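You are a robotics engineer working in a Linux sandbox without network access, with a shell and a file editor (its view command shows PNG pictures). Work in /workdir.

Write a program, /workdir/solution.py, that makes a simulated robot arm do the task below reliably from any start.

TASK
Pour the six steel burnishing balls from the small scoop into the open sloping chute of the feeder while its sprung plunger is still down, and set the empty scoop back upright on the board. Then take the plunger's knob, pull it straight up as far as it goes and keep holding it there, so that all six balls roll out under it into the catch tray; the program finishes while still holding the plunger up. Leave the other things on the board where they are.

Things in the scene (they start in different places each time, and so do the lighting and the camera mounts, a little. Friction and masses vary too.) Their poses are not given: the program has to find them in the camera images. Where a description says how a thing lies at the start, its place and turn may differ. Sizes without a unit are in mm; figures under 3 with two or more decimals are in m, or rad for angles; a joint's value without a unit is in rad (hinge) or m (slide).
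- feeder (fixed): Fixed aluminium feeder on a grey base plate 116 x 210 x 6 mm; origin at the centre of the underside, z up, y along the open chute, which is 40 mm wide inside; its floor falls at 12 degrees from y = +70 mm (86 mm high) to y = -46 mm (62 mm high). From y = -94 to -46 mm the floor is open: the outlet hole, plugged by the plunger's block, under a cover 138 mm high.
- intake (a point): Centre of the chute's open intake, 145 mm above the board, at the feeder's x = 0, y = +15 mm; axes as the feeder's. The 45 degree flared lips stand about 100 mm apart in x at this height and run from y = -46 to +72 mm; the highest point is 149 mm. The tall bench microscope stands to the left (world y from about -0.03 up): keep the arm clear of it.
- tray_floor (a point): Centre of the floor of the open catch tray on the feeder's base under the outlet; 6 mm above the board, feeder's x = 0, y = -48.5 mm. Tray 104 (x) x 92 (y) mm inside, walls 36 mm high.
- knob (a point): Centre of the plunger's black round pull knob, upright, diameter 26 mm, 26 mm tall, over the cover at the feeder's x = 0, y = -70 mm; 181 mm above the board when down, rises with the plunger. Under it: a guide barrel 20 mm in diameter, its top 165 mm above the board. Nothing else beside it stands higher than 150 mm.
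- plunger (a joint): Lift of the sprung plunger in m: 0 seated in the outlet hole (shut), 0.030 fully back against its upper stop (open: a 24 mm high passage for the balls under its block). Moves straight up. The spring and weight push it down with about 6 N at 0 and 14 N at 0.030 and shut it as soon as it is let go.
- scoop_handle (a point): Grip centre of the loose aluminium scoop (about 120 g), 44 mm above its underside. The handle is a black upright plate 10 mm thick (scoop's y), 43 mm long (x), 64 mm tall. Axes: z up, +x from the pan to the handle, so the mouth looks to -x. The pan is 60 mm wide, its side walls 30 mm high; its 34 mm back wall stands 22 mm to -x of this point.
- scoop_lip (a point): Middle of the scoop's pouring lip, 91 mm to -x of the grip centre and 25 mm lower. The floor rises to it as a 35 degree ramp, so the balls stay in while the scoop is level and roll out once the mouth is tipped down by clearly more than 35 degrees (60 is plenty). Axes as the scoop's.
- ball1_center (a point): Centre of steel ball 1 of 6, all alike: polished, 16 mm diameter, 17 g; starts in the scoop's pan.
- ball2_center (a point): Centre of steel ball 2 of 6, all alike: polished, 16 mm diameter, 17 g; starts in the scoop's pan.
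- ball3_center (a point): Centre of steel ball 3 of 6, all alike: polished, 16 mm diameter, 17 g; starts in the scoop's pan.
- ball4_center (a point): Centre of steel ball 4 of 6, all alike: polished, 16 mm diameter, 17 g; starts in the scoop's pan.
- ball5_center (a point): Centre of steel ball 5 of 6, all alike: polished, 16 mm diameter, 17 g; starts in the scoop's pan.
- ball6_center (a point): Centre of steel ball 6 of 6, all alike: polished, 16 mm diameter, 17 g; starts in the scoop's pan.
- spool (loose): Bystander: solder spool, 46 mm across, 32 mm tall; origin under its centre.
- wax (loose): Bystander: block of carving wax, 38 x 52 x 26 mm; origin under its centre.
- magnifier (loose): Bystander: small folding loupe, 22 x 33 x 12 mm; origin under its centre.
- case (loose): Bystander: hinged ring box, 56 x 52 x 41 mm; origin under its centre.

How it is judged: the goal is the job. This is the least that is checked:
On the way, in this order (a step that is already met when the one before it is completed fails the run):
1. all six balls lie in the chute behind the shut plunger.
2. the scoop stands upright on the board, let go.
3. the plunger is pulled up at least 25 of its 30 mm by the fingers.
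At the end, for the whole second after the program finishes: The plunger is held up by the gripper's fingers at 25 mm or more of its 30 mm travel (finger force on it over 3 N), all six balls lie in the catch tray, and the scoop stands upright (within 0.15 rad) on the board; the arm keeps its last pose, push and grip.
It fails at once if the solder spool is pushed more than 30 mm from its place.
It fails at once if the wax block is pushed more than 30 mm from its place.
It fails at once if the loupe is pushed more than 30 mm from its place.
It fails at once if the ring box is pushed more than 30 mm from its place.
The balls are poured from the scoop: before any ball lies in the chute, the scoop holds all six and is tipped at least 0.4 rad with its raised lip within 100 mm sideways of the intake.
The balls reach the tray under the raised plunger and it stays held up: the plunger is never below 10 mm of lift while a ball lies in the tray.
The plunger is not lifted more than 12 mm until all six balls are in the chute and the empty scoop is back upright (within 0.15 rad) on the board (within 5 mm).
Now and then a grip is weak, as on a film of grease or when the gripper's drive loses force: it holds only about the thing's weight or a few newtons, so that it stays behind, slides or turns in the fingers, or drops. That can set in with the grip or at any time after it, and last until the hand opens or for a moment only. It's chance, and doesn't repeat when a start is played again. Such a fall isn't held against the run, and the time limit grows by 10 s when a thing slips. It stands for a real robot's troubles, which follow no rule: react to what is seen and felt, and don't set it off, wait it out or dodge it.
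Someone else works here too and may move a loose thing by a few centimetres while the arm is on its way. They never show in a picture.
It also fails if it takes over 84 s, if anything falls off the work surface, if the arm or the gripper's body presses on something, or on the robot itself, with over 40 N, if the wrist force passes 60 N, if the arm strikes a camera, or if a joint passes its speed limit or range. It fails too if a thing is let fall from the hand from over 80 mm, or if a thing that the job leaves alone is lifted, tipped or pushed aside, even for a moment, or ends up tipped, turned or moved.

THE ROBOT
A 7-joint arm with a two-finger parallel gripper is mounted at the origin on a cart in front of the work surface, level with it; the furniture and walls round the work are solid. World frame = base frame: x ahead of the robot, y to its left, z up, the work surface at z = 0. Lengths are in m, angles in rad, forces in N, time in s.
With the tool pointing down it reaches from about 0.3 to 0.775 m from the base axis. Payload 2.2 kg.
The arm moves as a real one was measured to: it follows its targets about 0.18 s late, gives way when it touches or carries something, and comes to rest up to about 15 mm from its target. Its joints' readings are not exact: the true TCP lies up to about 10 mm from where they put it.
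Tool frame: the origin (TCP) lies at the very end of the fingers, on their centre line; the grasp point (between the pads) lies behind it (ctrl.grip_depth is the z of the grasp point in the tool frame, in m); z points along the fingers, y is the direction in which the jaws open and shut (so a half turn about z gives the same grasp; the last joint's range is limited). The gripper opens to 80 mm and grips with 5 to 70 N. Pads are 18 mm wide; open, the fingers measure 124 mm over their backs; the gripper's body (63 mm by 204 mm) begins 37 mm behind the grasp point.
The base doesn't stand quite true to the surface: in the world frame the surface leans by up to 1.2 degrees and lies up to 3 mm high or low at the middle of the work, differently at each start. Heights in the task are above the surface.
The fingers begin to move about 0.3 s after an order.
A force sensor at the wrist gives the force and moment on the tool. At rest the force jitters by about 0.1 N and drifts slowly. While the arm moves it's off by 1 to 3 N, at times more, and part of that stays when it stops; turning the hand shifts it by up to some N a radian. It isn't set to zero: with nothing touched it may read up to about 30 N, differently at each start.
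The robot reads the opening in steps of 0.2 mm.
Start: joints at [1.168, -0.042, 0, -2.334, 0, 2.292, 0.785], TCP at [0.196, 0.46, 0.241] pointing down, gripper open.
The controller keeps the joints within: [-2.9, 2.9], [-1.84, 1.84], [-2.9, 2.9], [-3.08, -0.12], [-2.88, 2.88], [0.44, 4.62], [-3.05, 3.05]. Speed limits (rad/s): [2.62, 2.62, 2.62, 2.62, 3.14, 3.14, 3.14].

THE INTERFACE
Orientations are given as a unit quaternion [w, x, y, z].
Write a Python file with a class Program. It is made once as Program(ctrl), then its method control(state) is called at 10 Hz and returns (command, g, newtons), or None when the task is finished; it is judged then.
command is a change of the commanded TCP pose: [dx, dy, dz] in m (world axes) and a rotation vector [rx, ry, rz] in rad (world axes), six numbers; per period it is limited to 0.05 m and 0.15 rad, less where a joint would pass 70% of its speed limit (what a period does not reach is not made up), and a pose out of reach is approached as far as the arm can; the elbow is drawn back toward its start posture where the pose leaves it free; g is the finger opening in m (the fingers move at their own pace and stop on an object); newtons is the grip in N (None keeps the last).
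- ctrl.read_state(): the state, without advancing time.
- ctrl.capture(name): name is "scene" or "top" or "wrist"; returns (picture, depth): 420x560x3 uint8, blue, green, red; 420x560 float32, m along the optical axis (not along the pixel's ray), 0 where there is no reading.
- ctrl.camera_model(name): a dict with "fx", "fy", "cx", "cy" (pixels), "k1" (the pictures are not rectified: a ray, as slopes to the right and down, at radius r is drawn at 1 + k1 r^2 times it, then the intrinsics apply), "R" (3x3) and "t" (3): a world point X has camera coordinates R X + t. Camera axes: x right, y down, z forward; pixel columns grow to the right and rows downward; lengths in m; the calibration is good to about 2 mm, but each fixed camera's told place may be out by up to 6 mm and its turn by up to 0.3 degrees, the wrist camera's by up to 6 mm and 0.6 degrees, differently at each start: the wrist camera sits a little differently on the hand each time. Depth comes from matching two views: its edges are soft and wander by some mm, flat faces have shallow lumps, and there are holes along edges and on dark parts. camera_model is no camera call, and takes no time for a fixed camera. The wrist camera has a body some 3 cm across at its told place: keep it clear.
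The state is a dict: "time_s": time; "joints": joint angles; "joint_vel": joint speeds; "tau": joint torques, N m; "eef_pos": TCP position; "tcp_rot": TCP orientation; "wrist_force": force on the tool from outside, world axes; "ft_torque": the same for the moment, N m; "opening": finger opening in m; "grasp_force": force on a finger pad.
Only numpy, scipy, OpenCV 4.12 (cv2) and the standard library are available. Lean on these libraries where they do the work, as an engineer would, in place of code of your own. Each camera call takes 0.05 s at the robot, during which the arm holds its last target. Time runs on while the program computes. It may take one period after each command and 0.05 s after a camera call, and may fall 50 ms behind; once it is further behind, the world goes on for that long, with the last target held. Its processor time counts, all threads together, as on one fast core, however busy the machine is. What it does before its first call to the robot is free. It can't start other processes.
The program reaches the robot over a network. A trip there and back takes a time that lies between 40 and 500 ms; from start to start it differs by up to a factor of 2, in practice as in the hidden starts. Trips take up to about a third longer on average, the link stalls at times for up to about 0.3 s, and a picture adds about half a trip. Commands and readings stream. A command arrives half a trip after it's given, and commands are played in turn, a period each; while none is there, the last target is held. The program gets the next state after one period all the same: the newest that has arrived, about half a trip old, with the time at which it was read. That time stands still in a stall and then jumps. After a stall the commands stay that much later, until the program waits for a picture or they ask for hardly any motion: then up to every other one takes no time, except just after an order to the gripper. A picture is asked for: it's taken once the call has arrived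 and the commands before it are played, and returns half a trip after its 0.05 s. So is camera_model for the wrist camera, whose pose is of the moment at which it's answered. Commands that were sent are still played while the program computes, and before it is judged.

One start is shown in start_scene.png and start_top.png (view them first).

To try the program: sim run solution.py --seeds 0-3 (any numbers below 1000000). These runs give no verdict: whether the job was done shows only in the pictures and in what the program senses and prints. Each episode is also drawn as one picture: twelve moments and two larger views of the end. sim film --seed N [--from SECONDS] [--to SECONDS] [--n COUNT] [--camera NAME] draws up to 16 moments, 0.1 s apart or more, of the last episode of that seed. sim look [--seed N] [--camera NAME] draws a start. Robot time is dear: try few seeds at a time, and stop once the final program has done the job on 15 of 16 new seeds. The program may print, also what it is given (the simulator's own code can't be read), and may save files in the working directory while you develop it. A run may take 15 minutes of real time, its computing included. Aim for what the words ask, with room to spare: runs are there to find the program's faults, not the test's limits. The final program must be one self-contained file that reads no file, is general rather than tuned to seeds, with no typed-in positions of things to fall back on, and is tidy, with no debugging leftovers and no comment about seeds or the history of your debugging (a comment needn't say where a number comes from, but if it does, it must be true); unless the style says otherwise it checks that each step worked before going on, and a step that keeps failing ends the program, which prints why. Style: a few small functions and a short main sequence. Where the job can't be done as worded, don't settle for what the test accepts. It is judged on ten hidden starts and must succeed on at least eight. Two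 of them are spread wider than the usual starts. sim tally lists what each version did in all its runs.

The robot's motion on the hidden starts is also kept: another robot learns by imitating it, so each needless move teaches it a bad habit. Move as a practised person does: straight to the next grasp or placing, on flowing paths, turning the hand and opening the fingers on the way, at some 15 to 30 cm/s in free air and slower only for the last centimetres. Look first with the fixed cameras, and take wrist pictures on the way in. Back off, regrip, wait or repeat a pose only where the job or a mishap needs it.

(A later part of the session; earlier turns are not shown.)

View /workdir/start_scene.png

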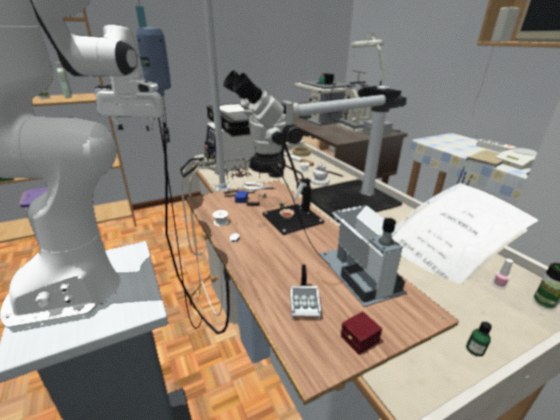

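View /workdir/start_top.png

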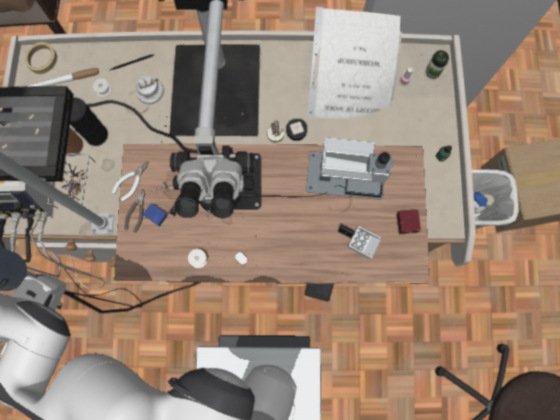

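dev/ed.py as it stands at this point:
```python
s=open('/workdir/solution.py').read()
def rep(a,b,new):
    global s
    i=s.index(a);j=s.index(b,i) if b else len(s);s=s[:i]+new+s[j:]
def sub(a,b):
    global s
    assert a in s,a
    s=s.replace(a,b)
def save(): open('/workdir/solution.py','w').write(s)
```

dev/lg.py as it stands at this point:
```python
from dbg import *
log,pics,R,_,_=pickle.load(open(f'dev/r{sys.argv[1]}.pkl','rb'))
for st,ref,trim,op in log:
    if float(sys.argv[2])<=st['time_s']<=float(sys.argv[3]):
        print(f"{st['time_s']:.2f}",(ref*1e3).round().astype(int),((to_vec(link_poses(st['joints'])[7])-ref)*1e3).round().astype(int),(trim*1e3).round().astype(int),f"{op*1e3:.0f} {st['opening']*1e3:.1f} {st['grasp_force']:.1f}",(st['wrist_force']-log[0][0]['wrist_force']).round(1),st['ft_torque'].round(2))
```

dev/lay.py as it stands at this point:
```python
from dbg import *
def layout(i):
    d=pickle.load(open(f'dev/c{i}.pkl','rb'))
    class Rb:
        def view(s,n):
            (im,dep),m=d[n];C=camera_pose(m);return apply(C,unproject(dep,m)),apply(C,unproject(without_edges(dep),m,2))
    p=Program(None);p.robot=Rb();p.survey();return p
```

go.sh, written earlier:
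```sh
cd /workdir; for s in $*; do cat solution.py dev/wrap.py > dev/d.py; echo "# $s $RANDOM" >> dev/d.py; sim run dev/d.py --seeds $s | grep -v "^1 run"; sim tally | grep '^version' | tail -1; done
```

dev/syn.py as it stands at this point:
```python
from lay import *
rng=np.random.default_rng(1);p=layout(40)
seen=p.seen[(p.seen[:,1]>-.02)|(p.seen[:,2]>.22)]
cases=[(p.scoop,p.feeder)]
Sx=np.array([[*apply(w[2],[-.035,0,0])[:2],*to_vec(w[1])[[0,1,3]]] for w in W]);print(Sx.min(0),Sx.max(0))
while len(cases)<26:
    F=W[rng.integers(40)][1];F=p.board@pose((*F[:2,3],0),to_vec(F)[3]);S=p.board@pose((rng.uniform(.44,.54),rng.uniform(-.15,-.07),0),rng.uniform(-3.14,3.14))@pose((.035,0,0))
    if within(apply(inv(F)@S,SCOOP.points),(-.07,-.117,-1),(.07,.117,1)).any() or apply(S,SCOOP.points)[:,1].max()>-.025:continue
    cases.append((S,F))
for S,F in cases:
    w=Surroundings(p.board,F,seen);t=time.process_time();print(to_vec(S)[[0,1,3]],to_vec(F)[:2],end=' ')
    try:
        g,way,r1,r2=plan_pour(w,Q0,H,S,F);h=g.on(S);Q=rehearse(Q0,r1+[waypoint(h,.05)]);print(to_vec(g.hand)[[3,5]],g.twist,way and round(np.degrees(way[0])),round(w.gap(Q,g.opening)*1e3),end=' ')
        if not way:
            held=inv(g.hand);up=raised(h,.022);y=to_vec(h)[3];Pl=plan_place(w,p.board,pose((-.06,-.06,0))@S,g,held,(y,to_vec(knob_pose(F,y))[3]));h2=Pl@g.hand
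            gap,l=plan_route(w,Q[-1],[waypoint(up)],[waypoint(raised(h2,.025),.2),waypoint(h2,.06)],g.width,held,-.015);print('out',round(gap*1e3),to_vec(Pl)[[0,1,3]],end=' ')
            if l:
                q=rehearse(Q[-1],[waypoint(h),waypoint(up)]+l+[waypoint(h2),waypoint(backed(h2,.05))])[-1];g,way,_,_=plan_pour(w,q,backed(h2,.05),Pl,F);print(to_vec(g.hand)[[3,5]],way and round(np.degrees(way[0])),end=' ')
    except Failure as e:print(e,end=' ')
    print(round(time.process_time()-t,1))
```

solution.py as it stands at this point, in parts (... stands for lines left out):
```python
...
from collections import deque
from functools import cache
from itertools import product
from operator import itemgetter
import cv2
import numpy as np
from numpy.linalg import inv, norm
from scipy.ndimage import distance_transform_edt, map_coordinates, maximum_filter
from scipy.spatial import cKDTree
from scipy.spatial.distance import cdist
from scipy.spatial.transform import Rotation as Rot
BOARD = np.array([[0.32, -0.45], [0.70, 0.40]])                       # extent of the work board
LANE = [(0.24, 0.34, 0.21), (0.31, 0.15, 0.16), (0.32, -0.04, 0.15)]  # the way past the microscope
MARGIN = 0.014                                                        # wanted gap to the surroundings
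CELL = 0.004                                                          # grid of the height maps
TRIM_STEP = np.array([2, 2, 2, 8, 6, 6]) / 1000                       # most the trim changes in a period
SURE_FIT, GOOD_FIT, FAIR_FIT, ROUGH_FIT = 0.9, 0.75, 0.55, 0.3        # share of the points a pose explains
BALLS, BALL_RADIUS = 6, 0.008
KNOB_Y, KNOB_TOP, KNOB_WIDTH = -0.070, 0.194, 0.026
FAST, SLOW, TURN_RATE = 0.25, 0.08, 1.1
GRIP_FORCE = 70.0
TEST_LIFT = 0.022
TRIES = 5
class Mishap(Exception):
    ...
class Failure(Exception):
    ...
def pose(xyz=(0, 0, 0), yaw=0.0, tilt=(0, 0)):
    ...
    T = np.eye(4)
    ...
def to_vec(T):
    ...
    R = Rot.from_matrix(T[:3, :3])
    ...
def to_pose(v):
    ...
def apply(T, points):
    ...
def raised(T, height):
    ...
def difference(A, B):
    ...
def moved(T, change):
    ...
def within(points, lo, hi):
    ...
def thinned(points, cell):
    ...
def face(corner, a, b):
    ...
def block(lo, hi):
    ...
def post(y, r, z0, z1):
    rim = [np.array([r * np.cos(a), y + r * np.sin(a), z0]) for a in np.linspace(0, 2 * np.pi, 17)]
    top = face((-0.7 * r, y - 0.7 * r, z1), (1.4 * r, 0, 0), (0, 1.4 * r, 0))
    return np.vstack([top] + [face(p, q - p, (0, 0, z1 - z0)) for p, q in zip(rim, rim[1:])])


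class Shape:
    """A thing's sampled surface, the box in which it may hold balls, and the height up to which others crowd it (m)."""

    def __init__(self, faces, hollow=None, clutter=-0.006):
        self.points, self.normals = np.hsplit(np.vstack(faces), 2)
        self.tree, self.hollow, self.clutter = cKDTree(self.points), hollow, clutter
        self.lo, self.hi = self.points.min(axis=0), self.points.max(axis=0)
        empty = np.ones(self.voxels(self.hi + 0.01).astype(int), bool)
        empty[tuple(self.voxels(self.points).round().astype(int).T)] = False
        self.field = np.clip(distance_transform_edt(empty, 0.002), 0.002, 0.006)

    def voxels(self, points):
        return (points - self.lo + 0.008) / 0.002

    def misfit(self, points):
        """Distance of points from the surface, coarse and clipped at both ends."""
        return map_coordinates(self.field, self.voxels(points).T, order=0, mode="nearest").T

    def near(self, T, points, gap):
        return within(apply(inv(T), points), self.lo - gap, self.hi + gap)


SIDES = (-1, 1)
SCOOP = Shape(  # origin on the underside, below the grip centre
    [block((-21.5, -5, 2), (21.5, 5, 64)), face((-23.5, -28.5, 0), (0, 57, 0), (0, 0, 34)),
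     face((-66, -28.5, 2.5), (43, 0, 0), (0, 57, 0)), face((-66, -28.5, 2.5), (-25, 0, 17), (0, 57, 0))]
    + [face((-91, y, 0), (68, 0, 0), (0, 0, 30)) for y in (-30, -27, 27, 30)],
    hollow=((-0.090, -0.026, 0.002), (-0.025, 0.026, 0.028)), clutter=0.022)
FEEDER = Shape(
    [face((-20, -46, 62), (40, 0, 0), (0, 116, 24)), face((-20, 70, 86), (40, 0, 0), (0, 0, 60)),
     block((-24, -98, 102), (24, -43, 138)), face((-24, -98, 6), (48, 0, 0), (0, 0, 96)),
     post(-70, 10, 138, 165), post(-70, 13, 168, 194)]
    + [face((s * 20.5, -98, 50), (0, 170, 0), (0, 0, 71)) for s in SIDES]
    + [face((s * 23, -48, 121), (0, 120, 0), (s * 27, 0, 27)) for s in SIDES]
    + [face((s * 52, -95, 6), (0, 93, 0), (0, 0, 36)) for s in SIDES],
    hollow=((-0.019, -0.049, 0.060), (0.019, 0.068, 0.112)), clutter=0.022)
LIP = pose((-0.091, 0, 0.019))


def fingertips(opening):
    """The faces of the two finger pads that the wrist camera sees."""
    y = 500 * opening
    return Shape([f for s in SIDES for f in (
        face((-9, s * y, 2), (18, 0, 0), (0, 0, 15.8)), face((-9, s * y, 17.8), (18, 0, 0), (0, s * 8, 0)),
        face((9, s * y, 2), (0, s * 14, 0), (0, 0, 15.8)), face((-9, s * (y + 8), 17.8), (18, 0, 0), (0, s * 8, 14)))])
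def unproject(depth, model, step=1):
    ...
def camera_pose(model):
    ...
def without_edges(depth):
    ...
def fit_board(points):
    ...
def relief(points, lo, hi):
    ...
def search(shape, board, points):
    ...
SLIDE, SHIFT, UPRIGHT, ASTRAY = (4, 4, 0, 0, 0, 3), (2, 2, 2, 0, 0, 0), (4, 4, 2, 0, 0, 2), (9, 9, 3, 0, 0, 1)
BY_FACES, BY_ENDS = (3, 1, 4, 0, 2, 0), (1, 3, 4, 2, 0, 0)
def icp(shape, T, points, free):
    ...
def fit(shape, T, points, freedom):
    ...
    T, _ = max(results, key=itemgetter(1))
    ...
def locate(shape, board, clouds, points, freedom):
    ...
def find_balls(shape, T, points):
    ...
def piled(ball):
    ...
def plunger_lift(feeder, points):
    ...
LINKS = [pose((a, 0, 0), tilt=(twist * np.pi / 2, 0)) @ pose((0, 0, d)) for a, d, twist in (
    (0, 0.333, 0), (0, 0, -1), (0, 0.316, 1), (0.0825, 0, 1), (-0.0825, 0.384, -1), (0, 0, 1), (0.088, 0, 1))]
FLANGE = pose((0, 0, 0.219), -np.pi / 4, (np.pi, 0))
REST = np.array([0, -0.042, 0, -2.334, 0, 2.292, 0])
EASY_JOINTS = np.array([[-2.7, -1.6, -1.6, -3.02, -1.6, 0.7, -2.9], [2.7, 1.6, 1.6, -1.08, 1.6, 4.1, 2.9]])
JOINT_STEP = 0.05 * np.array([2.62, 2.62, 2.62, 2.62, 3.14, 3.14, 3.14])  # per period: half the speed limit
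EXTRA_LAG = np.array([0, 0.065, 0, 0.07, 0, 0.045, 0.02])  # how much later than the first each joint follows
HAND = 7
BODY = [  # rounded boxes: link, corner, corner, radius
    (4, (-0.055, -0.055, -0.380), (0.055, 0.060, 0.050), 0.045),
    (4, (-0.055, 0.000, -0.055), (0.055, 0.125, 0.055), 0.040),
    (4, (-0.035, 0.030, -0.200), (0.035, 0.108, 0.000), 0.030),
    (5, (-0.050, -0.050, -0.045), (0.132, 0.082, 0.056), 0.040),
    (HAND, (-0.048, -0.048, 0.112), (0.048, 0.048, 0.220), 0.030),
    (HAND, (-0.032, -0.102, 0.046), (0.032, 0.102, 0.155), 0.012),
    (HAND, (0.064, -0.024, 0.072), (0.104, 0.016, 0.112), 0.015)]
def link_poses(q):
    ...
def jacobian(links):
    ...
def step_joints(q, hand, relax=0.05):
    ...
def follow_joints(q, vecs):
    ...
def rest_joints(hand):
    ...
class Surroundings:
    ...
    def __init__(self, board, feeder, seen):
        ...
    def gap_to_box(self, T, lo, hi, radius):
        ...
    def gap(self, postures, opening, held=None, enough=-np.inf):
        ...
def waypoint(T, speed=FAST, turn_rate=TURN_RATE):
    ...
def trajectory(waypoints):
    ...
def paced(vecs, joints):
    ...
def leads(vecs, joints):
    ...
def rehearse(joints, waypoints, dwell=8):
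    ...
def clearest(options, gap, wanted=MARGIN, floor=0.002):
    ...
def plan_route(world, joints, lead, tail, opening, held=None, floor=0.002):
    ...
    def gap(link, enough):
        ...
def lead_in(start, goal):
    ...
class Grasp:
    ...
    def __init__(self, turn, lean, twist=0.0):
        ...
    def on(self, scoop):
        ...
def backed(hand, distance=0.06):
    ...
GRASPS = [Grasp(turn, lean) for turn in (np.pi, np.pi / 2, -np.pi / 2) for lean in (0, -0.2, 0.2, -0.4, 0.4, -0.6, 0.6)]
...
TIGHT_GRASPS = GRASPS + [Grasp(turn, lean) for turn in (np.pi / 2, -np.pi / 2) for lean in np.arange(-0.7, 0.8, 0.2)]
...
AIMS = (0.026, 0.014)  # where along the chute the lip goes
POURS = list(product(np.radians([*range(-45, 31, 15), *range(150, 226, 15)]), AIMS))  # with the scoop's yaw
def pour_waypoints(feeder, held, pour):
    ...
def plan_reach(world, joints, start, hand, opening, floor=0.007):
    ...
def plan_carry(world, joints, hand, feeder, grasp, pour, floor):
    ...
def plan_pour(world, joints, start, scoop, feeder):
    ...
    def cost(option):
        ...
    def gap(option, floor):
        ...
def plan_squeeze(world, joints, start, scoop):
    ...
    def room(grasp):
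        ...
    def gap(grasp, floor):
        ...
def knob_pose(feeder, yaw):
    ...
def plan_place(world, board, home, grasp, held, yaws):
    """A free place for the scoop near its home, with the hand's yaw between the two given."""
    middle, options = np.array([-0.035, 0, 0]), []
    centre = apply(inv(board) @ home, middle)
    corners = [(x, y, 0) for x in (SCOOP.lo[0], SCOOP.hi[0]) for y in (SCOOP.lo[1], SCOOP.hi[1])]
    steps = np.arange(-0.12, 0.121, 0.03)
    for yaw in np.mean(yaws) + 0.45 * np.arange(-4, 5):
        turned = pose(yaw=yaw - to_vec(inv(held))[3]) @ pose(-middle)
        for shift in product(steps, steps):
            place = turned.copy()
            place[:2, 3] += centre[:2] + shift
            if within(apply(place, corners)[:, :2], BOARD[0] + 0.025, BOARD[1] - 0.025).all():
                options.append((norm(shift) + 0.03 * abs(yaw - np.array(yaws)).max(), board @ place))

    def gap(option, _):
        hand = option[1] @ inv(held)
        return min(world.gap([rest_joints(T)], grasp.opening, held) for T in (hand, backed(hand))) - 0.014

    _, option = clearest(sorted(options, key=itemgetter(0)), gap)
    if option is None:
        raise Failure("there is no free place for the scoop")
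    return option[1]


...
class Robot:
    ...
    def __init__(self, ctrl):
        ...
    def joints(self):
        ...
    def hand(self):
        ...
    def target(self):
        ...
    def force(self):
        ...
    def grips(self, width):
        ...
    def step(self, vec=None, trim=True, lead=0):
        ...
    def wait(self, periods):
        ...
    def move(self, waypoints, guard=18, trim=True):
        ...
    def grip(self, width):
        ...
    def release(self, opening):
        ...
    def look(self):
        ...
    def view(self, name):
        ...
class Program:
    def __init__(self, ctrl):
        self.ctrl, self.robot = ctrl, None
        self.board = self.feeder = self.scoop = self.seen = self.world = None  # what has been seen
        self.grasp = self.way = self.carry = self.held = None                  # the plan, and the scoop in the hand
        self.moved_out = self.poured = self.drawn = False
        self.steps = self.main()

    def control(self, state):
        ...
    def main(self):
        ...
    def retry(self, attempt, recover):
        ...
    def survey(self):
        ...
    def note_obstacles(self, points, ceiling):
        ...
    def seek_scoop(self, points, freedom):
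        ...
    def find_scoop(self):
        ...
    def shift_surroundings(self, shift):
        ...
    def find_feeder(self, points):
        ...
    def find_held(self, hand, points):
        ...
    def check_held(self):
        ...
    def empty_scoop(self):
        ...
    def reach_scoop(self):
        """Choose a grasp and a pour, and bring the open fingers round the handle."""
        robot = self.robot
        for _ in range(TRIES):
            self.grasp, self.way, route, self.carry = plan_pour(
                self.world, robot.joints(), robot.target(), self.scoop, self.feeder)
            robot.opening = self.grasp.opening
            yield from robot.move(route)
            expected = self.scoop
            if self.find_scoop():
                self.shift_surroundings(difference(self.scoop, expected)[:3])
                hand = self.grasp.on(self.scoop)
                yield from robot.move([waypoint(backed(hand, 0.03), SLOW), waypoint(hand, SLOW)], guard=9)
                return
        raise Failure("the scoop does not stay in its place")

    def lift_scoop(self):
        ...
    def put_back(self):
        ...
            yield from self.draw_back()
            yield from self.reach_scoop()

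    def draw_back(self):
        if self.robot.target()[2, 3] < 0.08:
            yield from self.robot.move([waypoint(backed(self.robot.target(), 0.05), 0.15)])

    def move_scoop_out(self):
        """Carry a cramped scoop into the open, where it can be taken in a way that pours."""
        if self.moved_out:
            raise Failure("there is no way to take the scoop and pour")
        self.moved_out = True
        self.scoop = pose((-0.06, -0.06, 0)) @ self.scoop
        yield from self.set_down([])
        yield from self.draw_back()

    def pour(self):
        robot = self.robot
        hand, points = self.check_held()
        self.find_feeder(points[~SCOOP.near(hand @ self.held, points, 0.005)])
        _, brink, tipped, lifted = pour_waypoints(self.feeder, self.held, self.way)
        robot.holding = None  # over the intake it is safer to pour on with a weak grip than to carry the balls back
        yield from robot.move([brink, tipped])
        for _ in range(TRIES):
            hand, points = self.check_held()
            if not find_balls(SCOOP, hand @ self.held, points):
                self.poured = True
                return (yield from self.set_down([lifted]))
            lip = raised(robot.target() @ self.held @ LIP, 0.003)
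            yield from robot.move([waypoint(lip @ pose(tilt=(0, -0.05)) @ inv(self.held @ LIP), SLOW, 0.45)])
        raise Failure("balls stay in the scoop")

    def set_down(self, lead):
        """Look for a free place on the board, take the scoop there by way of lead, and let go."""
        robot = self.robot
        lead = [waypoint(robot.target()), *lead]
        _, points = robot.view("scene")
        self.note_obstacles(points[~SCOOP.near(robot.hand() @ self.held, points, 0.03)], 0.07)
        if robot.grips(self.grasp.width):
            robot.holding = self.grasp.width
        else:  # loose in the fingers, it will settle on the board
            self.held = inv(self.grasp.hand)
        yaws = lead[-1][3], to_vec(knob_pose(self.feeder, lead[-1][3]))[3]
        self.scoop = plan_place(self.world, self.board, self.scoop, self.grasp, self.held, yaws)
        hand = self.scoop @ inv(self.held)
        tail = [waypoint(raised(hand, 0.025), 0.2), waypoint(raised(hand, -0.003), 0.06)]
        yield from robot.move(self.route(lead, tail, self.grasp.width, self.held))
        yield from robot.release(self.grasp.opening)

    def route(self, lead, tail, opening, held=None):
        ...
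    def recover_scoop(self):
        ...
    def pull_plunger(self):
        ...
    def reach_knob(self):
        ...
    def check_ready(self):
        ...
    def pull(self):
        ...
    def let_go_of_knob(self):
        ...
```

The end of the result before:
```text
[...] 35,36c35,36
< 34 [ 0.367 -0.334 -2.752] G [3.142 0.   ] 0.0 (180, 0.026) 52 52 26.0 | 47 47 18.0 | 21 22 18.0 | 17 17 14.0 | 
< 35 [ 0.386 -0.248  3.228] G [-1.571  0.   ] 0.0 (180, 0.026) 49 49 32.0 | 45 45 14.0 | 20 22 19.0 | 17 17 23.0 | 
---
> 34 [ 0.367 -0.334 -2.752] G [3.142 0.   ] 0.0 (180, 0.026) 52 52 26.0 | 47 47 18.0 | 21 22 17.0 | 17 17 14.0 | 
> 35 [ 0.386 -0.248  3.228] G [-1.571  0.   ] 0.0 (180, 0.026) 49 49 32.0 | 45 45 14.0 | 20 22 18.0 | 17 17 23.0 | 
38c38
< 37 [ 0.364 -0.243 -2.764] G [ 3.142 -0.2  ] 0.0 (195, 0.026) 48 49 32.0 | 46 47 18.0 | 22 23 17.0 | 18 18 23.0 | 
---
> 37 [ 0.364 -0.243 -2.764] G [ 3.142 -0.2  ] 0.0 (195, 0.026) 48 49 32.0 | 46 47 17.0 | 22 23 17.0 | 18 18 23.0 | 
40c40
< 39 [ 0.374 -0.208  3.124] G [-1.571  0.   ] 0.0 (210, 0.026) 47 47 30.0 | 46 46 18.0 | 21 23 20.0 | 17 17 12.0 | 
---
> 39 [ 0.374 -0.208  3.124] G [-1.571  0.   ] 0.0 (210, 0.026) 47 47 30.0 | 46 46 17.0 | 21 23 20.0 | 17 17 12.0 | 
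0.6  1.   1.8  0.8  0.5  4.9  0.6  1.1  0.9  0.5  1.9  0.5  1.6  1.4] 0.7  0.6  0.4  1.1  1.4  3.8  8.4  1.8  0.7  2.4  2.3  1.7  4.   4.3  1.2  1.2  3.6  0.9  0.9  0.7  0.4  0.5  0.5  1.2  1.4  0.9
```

```bash
cd /workdir && python3 -m pyflakes solution.py; awk 'length>120{print FNR}' solution.py; bash dev/go.sh 100
```

```text
seed 100: ran (26.27 s, 7.13 s of it while the program computed)
  peaks (forces smoothed over 0.04 s; joint_speed as a share of its limit): {'wrist_N': 8.05, 'joint_speed': 0.58}
  printed:
    0 __init__ fing 0.79 [-3  0  0  0  0  0]
    0.0 locate F 0.69 [-10   7   0   0   0 -31]
    0.0 locate S 0.76 [ 4  3  0  1  0 57]
    6.1 find_scoop S 0.82 [  6   1  -3   0   0 -18]
    6.1 locate S 0.89 [ 2  4 -3  0  0 37]
    8.8 find_held S 0.97 [  3  -3   0 -24  -1   0]
    22.3 find_scoop S 1.00 [ 18   4   3   0   0 -23]
    24.9 find_held S 0.97 [-1 -2 -9 23 -9  0]
    Stopped: there is no way to take the scoop and pour.
    tag 9795 grasp [3.1 0.3] None F [ 0.589 -0.262]
seed 100 drawn, picture: /workdir/pics/film_77_100.png
version 25, dev/d.py: 1 runs, on seeds 100; peak wrist force 8 N, highest fall 2 mm, largest shift of a thing to be left alone 0 mm
```

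```bash
cd /workdir && export OMP_NUM_THREADS=1 OPENBLAS_NUM_THREADS=1 && cat > dev/e30.py <<'E'
from ed import *
sub("points[~SCOOP.near(robot.hand() @ self.held, points, 0.03)], 0.07)","points[norm(points - robot.hand()[:3, 3], axis=1) > 0.16], 0.07)")
sub('''                self.shift_surroundings(difference(self.scoop, expected)[:3])
''','''                if self.held is None:  # still where the fixed cameras saw it
                    self.shift_surroundings(difference(self.scoop, expected)[:3])
''')
rep("    def move_scoop_out","    def pour(self)",'''    def move_scoop_out(self):
        """Carry a cramped scoop into the open before the feeder, where it can be taken in a way that pours."""
        self.moves_out += 1
        if self.moves_out > 2:
            raise Failure("there is no way to take the scoop and pour")
        centre = (self.feeder[0, 3] - 0.17, min(self.feeder[1, 3] + 0.03, -0.2), self.scoop[2, 3])
        self.scoop = pose(centre - apply(self.scoop, SCOOP_MIDDLE)) @ self.scoop
        yield from self.set_down([])
        yield from self.draw_back()

''')
sub("        self.moved_out = self.poured = self.drawn = False\n","        self.moves_out, self.poured, self.drawn = 0, False, False\n")
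sub("LIP = pose((-0.091, 0, 0.019))\n","LIP = pose((-0.091, 0, 0.019))\nSCOOP_MIDDLE = np.array([-0.035, 0, 0])\n")
sub('''    middle, options = np.array([-0.035, 0, 0]), []
    centre = apply(inv(board) @ home, middle)''','''    centre, options = apply(inv(board) @ home, SCOOP_MIDDLE), []''')
sub("pose(-middle)","pose(-SCOOP_MIDDLE)")
save()
E
(cd dev; python3 e30.py); sed -i 's/pose((-.06,-.06,0))@S/pose((F[0,3]-.17,min(F[1,3]+.03,-.2),S[2,3])-apply(S,SCOOP_MIDDLE))@S/' dev/syn.py;  python3 dev/syn.py | grep None; bash dev/go.sh 100
```

```text
[ 0.563 -0.08   0.048] [ 0.566 -0.267] [3.142 0.7  ] 0 None 7 out 7 [ 0.455 -0.256 -0.581] [3.142 0.2  ] -30 3.4
[ 0.494 -0.113  1.592] [ 0.612 -0.235] [ 3.142 -0.1  ] 0.3 None 10 out 16 [ 0.407 -0.21   3.287] [ 3.142 -0.2  ] 195 15.2
[ 0.529 -0.065  0.71 ] [ 0.6   -0.318] [ 1.571 -0.7  ] 0.0 None 10 out 14 [ 0.449 -0.317 -0.982] [1.571 0.   ] -30 2.8
[ 0.478 -0.117 -0.255] [ 0.587 -0.203] [3.142 0.3  ] 0 None 16 out 36 [ 0.45  -0.212 -0.343] [3.142 0.   ] 195 7.9
[ 0.501 -0.081  0.06 ] [ 0.593 -0.188] [3.142 0.7  ] -0.15 None 18 out 33 [ 0.447 -0.225 -0.801] [ 3.142 -0.2  ] -15 8.7
[ 0.515 -0.117  1.089] [ 0.6   -0.318] [3.142 0.4  ] 0.0 None 10 out 17 [ 0.407 -0.261  2.29 ] [3.142 0.   ] 225 10.5
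[ 0.506 -0.116  0.836] [ 0.585 -0.311] [ 1.571 -0.5  ] 0.0 None 12 out 11 [ 0.437 -0.309 -0.902] [1.571 0.   ] -30 7.2
[ 0.514 -0.067  1.949] [ 0.596 -0.292] [3.142 0.7  ] -0.3 None 12 out 15 [ 0.389 -0.228  1.795] [3.142 0.   ] 30 2.8
[ 0.495 -0.086  1.036] [ 0.612 -0.235] [3.142 0.7  ] -0.15 None 10 out 8 [ 0.379 -0.192  2.783] [ 3.142 -0.2  ] 195 2.2
[ 0.5   -0.14  -0.831] [ 0.594 -0.179] [3.142 0.2  ] 0.35 None 10 out 9 [ 0.454 -0.217 -0.509] [ 1.571 -0.2  ] 15 7.3
[ 0.537 -0.09   0.135] [ 0.575 -0.261] [3.142 0.7  ] -0.15 None 14 out 17 [ 0.461 -0.254 -0.733] [3.142 0.2  ] -15 3.9
[ 0.487 -0.085  1.832] [ 0.603 -0.282] [3.142 0.6  ] 0.0 None 14 out 17 [ 0.368 -0.22   3.096] [3.142 0.   ] 225 4.9
[ 0.531 -0.072  1.72 ] [ 0.587 -0.321] [3.142 0.7  ] -0.15 None 13 out 21 [ 0.382 -0.256  1.698] [3.142 0.   ] 30 5.4
seed 100: ran (50.96 s, 7.63 s of it while the program computed)
  peaks (forces smoothed over 0.04 s; joint_speed as a share of its limit): {'wrist_N': 19.52, 'joint_speed': 0.55}
  printed:
    0 __init__ fing 0.79 [-3  0  0  0  0  0]
    0.0 locate F 0.69 [-10   7   0   0   0 -31]
    0.0 locate S 0.76 [ 4  3  0  1  0 57]
    6.4 find_scoop S 0.80 [ 5  3 -3  0  0 14]
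    6.4 locate S 0.82 [ 5  6 -3  1  0 66]
    9.2 find_held S 0.97 [ 2 -3 -2 -8 -1  0]
    20.7 find_scoop S 0.98 [  7  -2   2  -1   0 -78]
    24.1 find_held S 1.00 [  0  -2   0  -3 -12   0]
    27.8 find_scoop S 0.99 [-1  0  0  0  0 -2]
    At 29.7 s: the grip gave way.
    29.9 find_held S 1.00 [ -4  -2  -5  -4 -18   0]
    31.1 find_scoop S 1.00 [  1   0  -1   0   0 -40]
    33.0 find_held S 1.00 [ -2  -2  -2 -15 -55   1]
    34.8 find_held S 1.00 [ 0  1  0  7  4 -3]
    34.8 find_feeder F 0.98 [ 5 -4  2  0  0 18]
    37.3 find_held S 1.00 [ -1   2   0  20   9 -28]
       balls 0
    41.1 find_scoop S 1.00 [  3  -2   1   0   0 -33]
    45.3 find_feeder F 0.91 [-2 -1  1  0  0  2]
       balls 6
    49.5 find_feeder F 0.97 [0 0 1 0 0 1]
       lift 0.0293
       balls 0
    Done: the balls have left the chute and the plunger is held up.
    tag 9795 grasp [1.6 0. ] (np.float64(3.4033920413889427), 0.026) F [ 0.573 -0.27 ]
seed 100 drawn, picture: /workdir/pics/film_78_100.png
version 26, dev/d.py: 1 runs, on seeds 100; peak wrist force 20 N, highest fall 55 mm, largest shift of a thing to be left alone 0 mm
```

View /workdir/pics/film_78_100.png

```bash
cd /workdir && python3 dev/lg.py 9795 8 28 | awk 'NR%4==0' | cut -c1-110
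```

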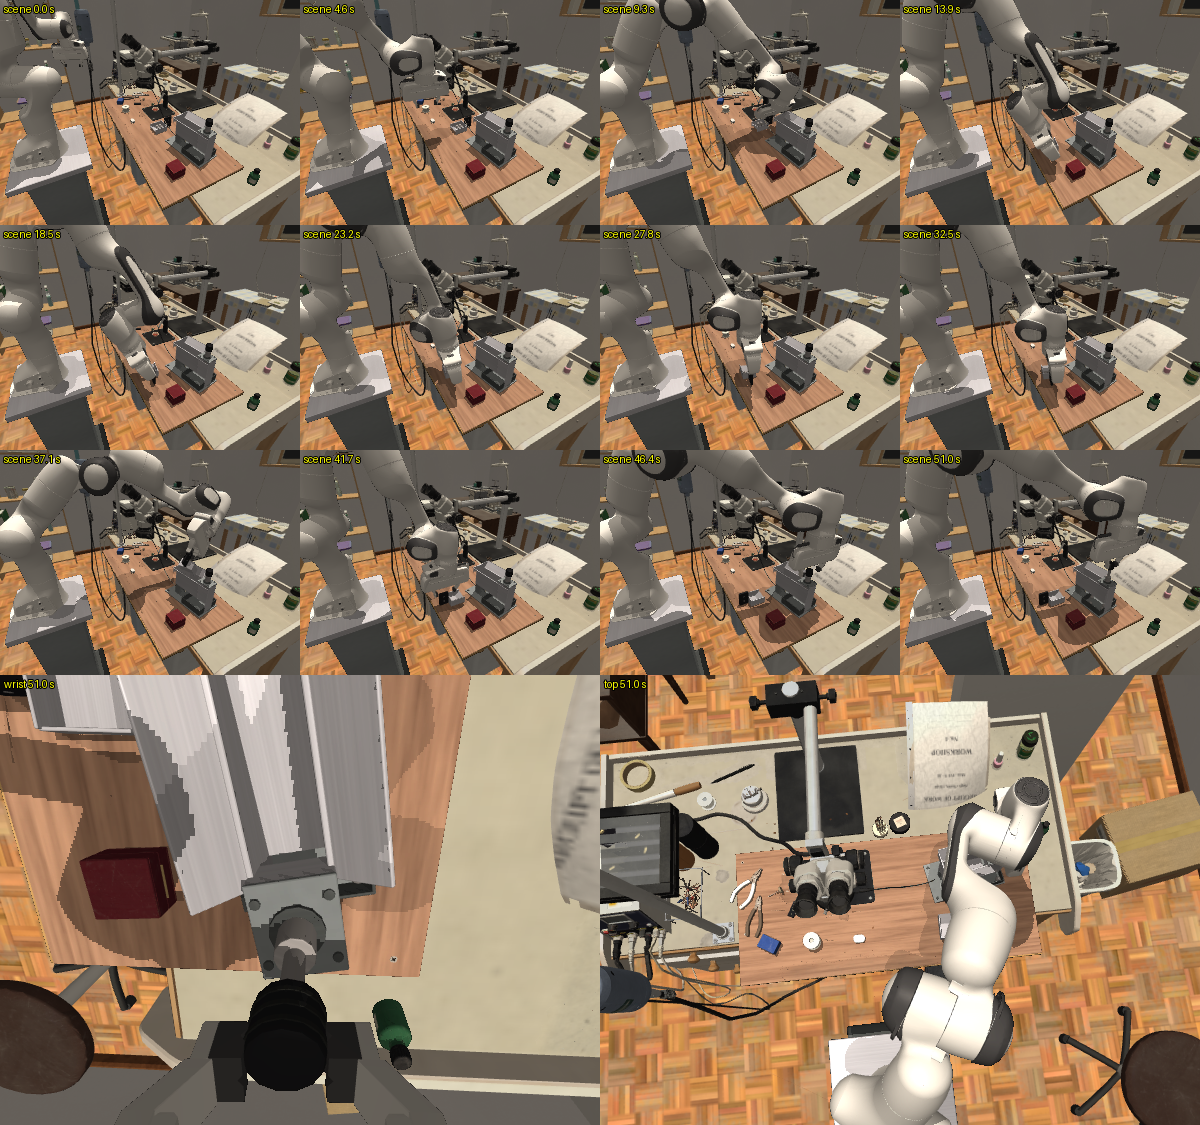

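```text
8.31 [ 569  -72   43 1635   10 -496] [ 1 -1  1 10 -4 -4] [ 6 -3  0 -2  5 -2] 0 42.9 16.7 [ 1.1  0.9 -0.1] [-0.
8.72 [ 569  -72   61 1635   10 -496] [  2  -1 -16   9  -3  -4] [ 6 -2  0 -9  7  1] 0 42.5 69.9 [ 0.7  0.5 -2. 
10.46 [ 564  -71   82 1587   10 -496] [ 12  -3 -23  47  -5   3] [  2  -1   0 -12   9   1] 0 42.5 69.9 [ 0.4  0
10.86 [ 536  -66  172 1330    8 -496] [ 34  -8 -82 226   6   8] [  2  -1   0 -12   9   1] 0 42.5 69.9 [ 1.   0
11.26 [ 505  -71  241 1043    5 -497] [ 39   0 -45 269  -5  10] [  2  -1   0 -12   9   1] 0 42.5 69.9 [-0.1  1
11.64 [ 474 -120  195  682    1 -497] [ 34  40  38 338   1  20] [  2  -1   0 -12   9   1] 0 42.5 69.9 [-1.4  1
12.05 [ 443 -171  142  316   -2 -498] [ 25  39  34 327   3  29] [  2  -1   0 -12   9   1] 0 42.5 69.9 [-0.9  0
12.46 [ 413 -221   90  -42   -5 -499] [ 23  42  37 292   9  28] [  2  -1   0 -12   9   1] 0 42.5 69.9 [-1.5  1
12.86 [ 402 -238   56 -164   -7 -499] [ 1 19 23 82 25 22] [  2  -1   0 -12   9   1] 0 42.5 69.9 [-1.6  1.2 -3.
13.26 [ 402 -238   44 -164   -7 -499] [ -8   3   4 -18  25  23] [  8  -5   1  -8 -10 -17] 0 42.5 69.9 [-2.   0
13.66 [ 402 -238   44 -164   -7 -499] [  0   0   2 -15   5   2] [  9  -5   1  -4 -14 -20] 71 42.5 69.9 [-2.   
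14.06 [ 401 -238   47 -164   -7 -499] [ 3 -2  0 -2 -6 -5] [  9  -5   0  -4 -13 -19] 71 61.5 0.0 [-1.5  1.  -0.
14.45 [ 381 -234   83 -164   -7 -499] [ 23  -9 -34   3 -18  -8] [  6  -3  -1  -5  -4 -14] 71 71.0 0.0 [-1.3  0
18.97 [ 379 -234   94 -164   -7 -458] [  7  -5 -14   1  -9 -48] [ 4  2 -3 -4  9 -9] 71 71.0 0.0 [-1.5  0.9 -0.
19.37 [ 381 -235  101 -164   -6 -363] [  3  -3 -18  -7   1 -81] [  3   5  -2   0  11 -23] 71 71.0 0.0 [-1.4  0
19.77 [ 384 -236  104 -165   -6 -254] [   1    3  -14   -5   11 -102] [  0   5   5   5   5 -43] 71 71.0 0.0 [-
20.16 [ 388 -237   95 -165   -6 -191] [  3   2   7  16  -6 -92] [ -5   3   8  -1   3 -44] 71 71.0 0.0 [-1.9  1
20.57 [ 390 -237   88 -173   -6 -191] [ -3   1  12  17 -10 -49] [ -8   3  10 -10  11 -33] 71 71.0 0.0 [-1.6  0
21.17 [ 400 -240   64 -243   -7 -192] [-16   4  32  55   4 -37] [ -6   3  10  -3  11 -12] 71 71.0 0.0 [-1.6  0
21.57 [ 404 -241   47 -243   -7 -192] [-15   8  25  24   5  -4] [-2  0 11 13  6  0] 71 71.0 0.0 [-1.6  1.1  0.
21.97 [ 404 -241   47 -243   -7 -192] [-8  3 12 22  5  5] [ 4 -3 11 -3  2 -4] 71 71.0 0.0 [-1.8  1.   0.1] [-0
22.38 [ 404 -241   47 -243   -7 -192] [-2  1 14  8  4  0] [  6  -4   4 -12  -1  -5] 71 71.0 0.0 [-1.8  0.9 -0.
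22.77 [ 404 -241   47 -243   -7 -192] [-1  0  6 -1 -1  2] [  7  -5  -3 -13  -2  -5] 0 71.0 0.0 [-1.8  1.  -0.2
23.18 [ 404 -241   47 -243   -7 -192] [ 0  0  0 -2 -2  3] [  7  -5  -3 -13  -2  -6] 0 52.0 0.0 [-1.8  1.2 -0.1
23.57 [ 404 -241   58 -243   -7 -192] [  1  -1 -12  -2  -1   2] [  7  -4  -3 -12  -1  -7] 0 42.3 69.9 [-1.9  1
23.97 [ 403 -241   72 -242   -7 -191] [  6  -2 -21  -4  -5  -5] [  4  -3  -3 -10   1  -6] 0 42.3 69.9 [-1.5  1
24.76 [ 395 -237   61 -232   -7 -180] [ 15  -6  -3 -11  -2 -17] [-2 -1 -2 -9  4 -1] 0 42.3 69.9 [-0.9  1.1 -2.
25.15 [ 395 -237   44 -232   -7 -180] [-1 -2  8 -8  7 10] [-4  1 -1 -6  3 -3] 0 42.3 69.9 [-1.9  1.3 -2. ] [-0
25.56 [ 395 -237   44 -232   -7 -180] [-3  0  3 -2  4  2] [-4  1 -1 -5  2 -5] 71 42.3 69.9 [-2.2  1.4  1.2] [-
25.95 [ 395 -237   44 -232   -7 -180] [-3  0  2  5  3  1] [-4  1 -1 -5  2 -5] 71 55.7 0.0 [-1.7  1.1 -0.1] [-0
26.36 [ 389 -235   79 -232   -7 -180] [  4  -2 -33   4   3   1] [-3  1  0 -7  0 -6] 71 71.0 0.0 [-1.7  1.1 -0.
26.76 [ 387 -235   97 -232   -7 -164] [ 10  -2 -22   1   1 -32] [-4  1 -1 -7  0 -3] 71 71.0 0.0 [-1.1  2.1  0.
27.15 [ 394 -238  100 -232   -7    8] [  -5    4   -8   -3   11 -167] [-7  1 -1 -7 -5 -2] 71 71.0 0.0 [-2.1  1
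27.62 [ 393 -238   90 -233   -7    8] [ -9   4   9   2   3 -20] [ -2  -1   1  -8 -11  -8] 71 71.0 0.0 [-1.8  1
```

```bash
cd /workdir && export OMP_NUM_THREADS=1 OPENBLAS_NUM_THREADS=1 && cat > dev/t5.py <<'E'
from lay import *
p=layout(40);w=p.world;F=p.feeder;S=p.scoop
for g in (Grasp(np.pi/2,-.5),Grasp(np.pi,.7),Grasp(np.pi,.5),Grasp(-np.pi/2,.5),Grasp(-np.pi/2,.7)):
  for dx in (0,.02,-.02):
    h=g.on(S);held=inv(g.hand);y=to_vec(h)[3];t=time.process_time()
    Pl=plan_place(w,p.board,pose((F[0,3]-.17+dx,min(F[1,3]+.03,-.2),S[2,3])-apply(S,SCOOP_MIDDLE))@S,g,held,(y,to_vec(knob_pose(F,y))[3]));h2=Pl@g.hand;t1=time.process_time()
    q=rehearse(rest_joints(h),[waypoint(h),waypoint(raised(h,.1)),waypoint(raised(h2,.03)),waypoint(h2),waypoint(backed(h2,.05))])[-1]
    g2,way,_,_=plan_pour(w,q,backed(h2,.05),Pl,F);print(to_vec(h2),q,to_vec(g2.hand)[[3,5]],way and round(np.degrees(way[0])),round(t1-t,1),round(time.process_time()-t1,1))
E
python3 dev/t5.py; cat > dev/e31.py <<'E'
from ed import *
sub('''        return min(world.gap([rest_joints(T)], grasp.opening, held) for T in (hand, backed(hand))) - 0.014''',
'''        rising = [to_pose(to_vec(backed(hand)) * (1, 1, 1, 1, lean, lean)) for lean in (1, 0.75, 0.5, 0.25, 0)]
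        down = world.gap([rest_joints(hand)], grasp.opening, held)
        return min(down, world.gap(map(rest_joints, rising), grasp.opening, enough=MARGIN)) - MARGIN''')
sub('"""A free place for the scoop near its home, with the hand\'s yaw between the two given."""','"""A place for the scoop near its home, with room for the hand to straighten up, its yaw between the two given."""')
save()
E
(cd dev; python3 e31.py); echo; python3 dev/t5.py
```

```text
[ 0.41  -0.239  0.049  0.267 -0.002 -0.491] [-0.697  0.178  0.148 -2.561  1.408  2.812 -1.379] [ 1.571 -0.2  ] -45 0.1 0.3
[ 0.414 -0.242  0.049 -0.182 -0.006 -0.493] [-0.401  0.21  -0.021 -2.501  2.005  3.02  -1.434] [ 1.571 -0.2  ] None 0.2 4.4
[ 0.433 -0.23   0.049  0.716  0.002 -0.491] [-0.759  0.246  0.146 -2.446  0.968  2.597 -1.416] [3.142 0.2  ] -45 0.0 0.6
[ 0.46  -0.259  0.049  2.564  0.009  0.696] [-0.478  0.44   0.034 -2.707  0.16   3.844 -2.391] [3.142 0.2  ] -30 0.0 0.6
[ 0.45  -0.259  0.05   2.564  0.009  0.696] [-0.501  0.432  0.042 -2.733  0.144  3.863 -2.391] [3.142 0.   ] -30 0.0 0.5
[ 0.447 -0.212  0.049  3.013  0.006  0.692] [-0.953  0.433  0.271 -2.772 -0.417  3.824 -2.558] [3.142 0.   ] -30 0.0 0.4
[ 0.459 -0.228  0.048  2.563  0.009  0.496] [-0.25   0.301 -0.115 -2.693  0.244  3.485 -2.379] [3.142 0.2  ] -45 0.0 0.4
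[ 0.449 -0.258  0.049  2.563  0.009  0.496] [-0.424  0.303 -0.039 -2.683  0.162  3.482 -2.402] [3.142 0.   ] -30 0.0 0.5
[ 0.445 -0.241  0.048  3.012  0.006  0.492] [-1.249  0.351  0.577 -2.69  -0.307  3.414 -2.654] [3.142 0.   ] -30 0.0 0.3
[ 0.424 -0.189  0.048  1.83   0.009  0.502] [-0.316  0.164 -0.043 -2.576 -1.336  2.727 -0.148] [3.142 0.   ] 180 0.7 0.6
[ 0.414 -0.189  0.049  1.83   0.009  0.502] [-0.331  0.146 -0.039 -2.602 -1.362  2.732 -0.131] [-1.571  0.   ] 180 0.6 0.4
[ 0.404 -0.219  0.049  1.83   0.009  0.502] [-0.398  0.15  -0.06  -2.597 -1.427  2.768 -0.148] [ 3.142 -0.2  ] 180 0.3 0.5

[ 0.41  -0.239  0.049  0.267 -0.002 -0.491] [-0.697  0.178  0.148 -2.561  1.408  2.812 -1.379] [ 1.571 -0.2  ] -45 0.3 0.6
[ 0.414 -0.242  0.049 -0.182 -0.006 -0.493] [-0.401  0.21  -0.021 -2.501  2.005  3.02  -1.434] [ 1.571 -0.2  ] None 0.6 6.0
[ 0.404 -0.242  0.049 -0.182 -0.006 -0.493] [-0.417  0.192 -0.019 -2.525  2.021  3.012 -1.462] [ 1.571 -0.2  ] None 0.3 4.9
[ 0.46  -0.229  0.049  2.564  0.009  0.696] [-0.374  0.431  0.024 -2.74   0.241  3.868 -2.373] [3.142 0.2  ] -45 0.1 0.5
[ 0.45  -0.229  0.049  2.564  0.009  0.696] [-0.397  0.424  0.032 -2.767  0.225  3.888 -2.372] [3.142 0.   ] -30 0.1 0.6
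[ 0.447 -0.182  0.049  3.013  0.006  0.692] [-0.829  0.42   0.24  -2.818 -0.325  3.876 -2.553] [3.142 0.   ] -30 0.2 0.5
[ 0.459 -0.228  0.048  2.563  0.009  0.496] [-0.25   0.301 -0.115 -2.693  0.244  3.485 -2.379] [3.142 0.2  ] -45 0.1 0.5
[ 0.449 -0.228  0.048  2.563  0.009  0.496] [-0.283  0.288 -0.093 -2.722  0.236  3.501 -2.385] [3.142 0.   ] -30 0.1 0.6
[ 0.469 -0.198  0.048  2.563  0.009  0.496] [-0.071  0.305 -0.194 -2.695  0.329  3.48  -2.357] [3.142 0.   ] -45 0.2 0.4
[ 0.424 -0.189  0.048  1.83   0.009  0.502] [-0.316  0.164 -0.043 -2.576 -1.336  2.727 -0.148] [3.142 0.   ] 180 1.0 0.9
[ 0.414 -0.189  0.049  1.83   0.009  0.502] [-0.331  0.146 -0.039 -2.602 -1.362  2.732 -0.131] [-1.571  0.   ] 180 1.2 0.5
[ 0.404 -0.189  0.049  1.83   0.009  0.502] [-0.346  0.127 -0.035 -2.628 -1.389  2.736 -0.114] [-1.571  0.   ] 180 0.9 0.5
Traceback (most recent call last):
  File "/workdir/dev/t5.py", line 6, in <module>
    Pl=plan_place(w,p.board,pose((F[0,3]-.17+dx,min(F[1,3]+.03,-.2),S[2,3])-apply(S,SCOOP_MIDDLE))@S,g,held,(y,to_vec(knob_pose(F,y))[3]));h2=Pl@g.hand;t1=time.process_time()
  File "/workdir/solution.py", line 624, in plan_place
    raise Failure("there is no free place for the scoop")
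solution.Failure: there is no free place for the scoop
Traceback (most recent call last):
  File "/workdir/dev/t5.py", line 6, in <module>
    Pl=plan_place(w,p.board,pose((F[0,3]-.17+dx,min(F[1,3]+.03,-.2),S[2,3])-apply(S,SCOOP_MIDDLE))@S,g,held,(y,to_vec(knob_pose(F,y))[3]));h2=Pl@g.hand;t1=time.process_time()
  File "/workdir/solution.py", line 626, in plan_place
    raise Failure("there is no free place for the scoop")
solution.Failure: there is no free place for the scoop
```

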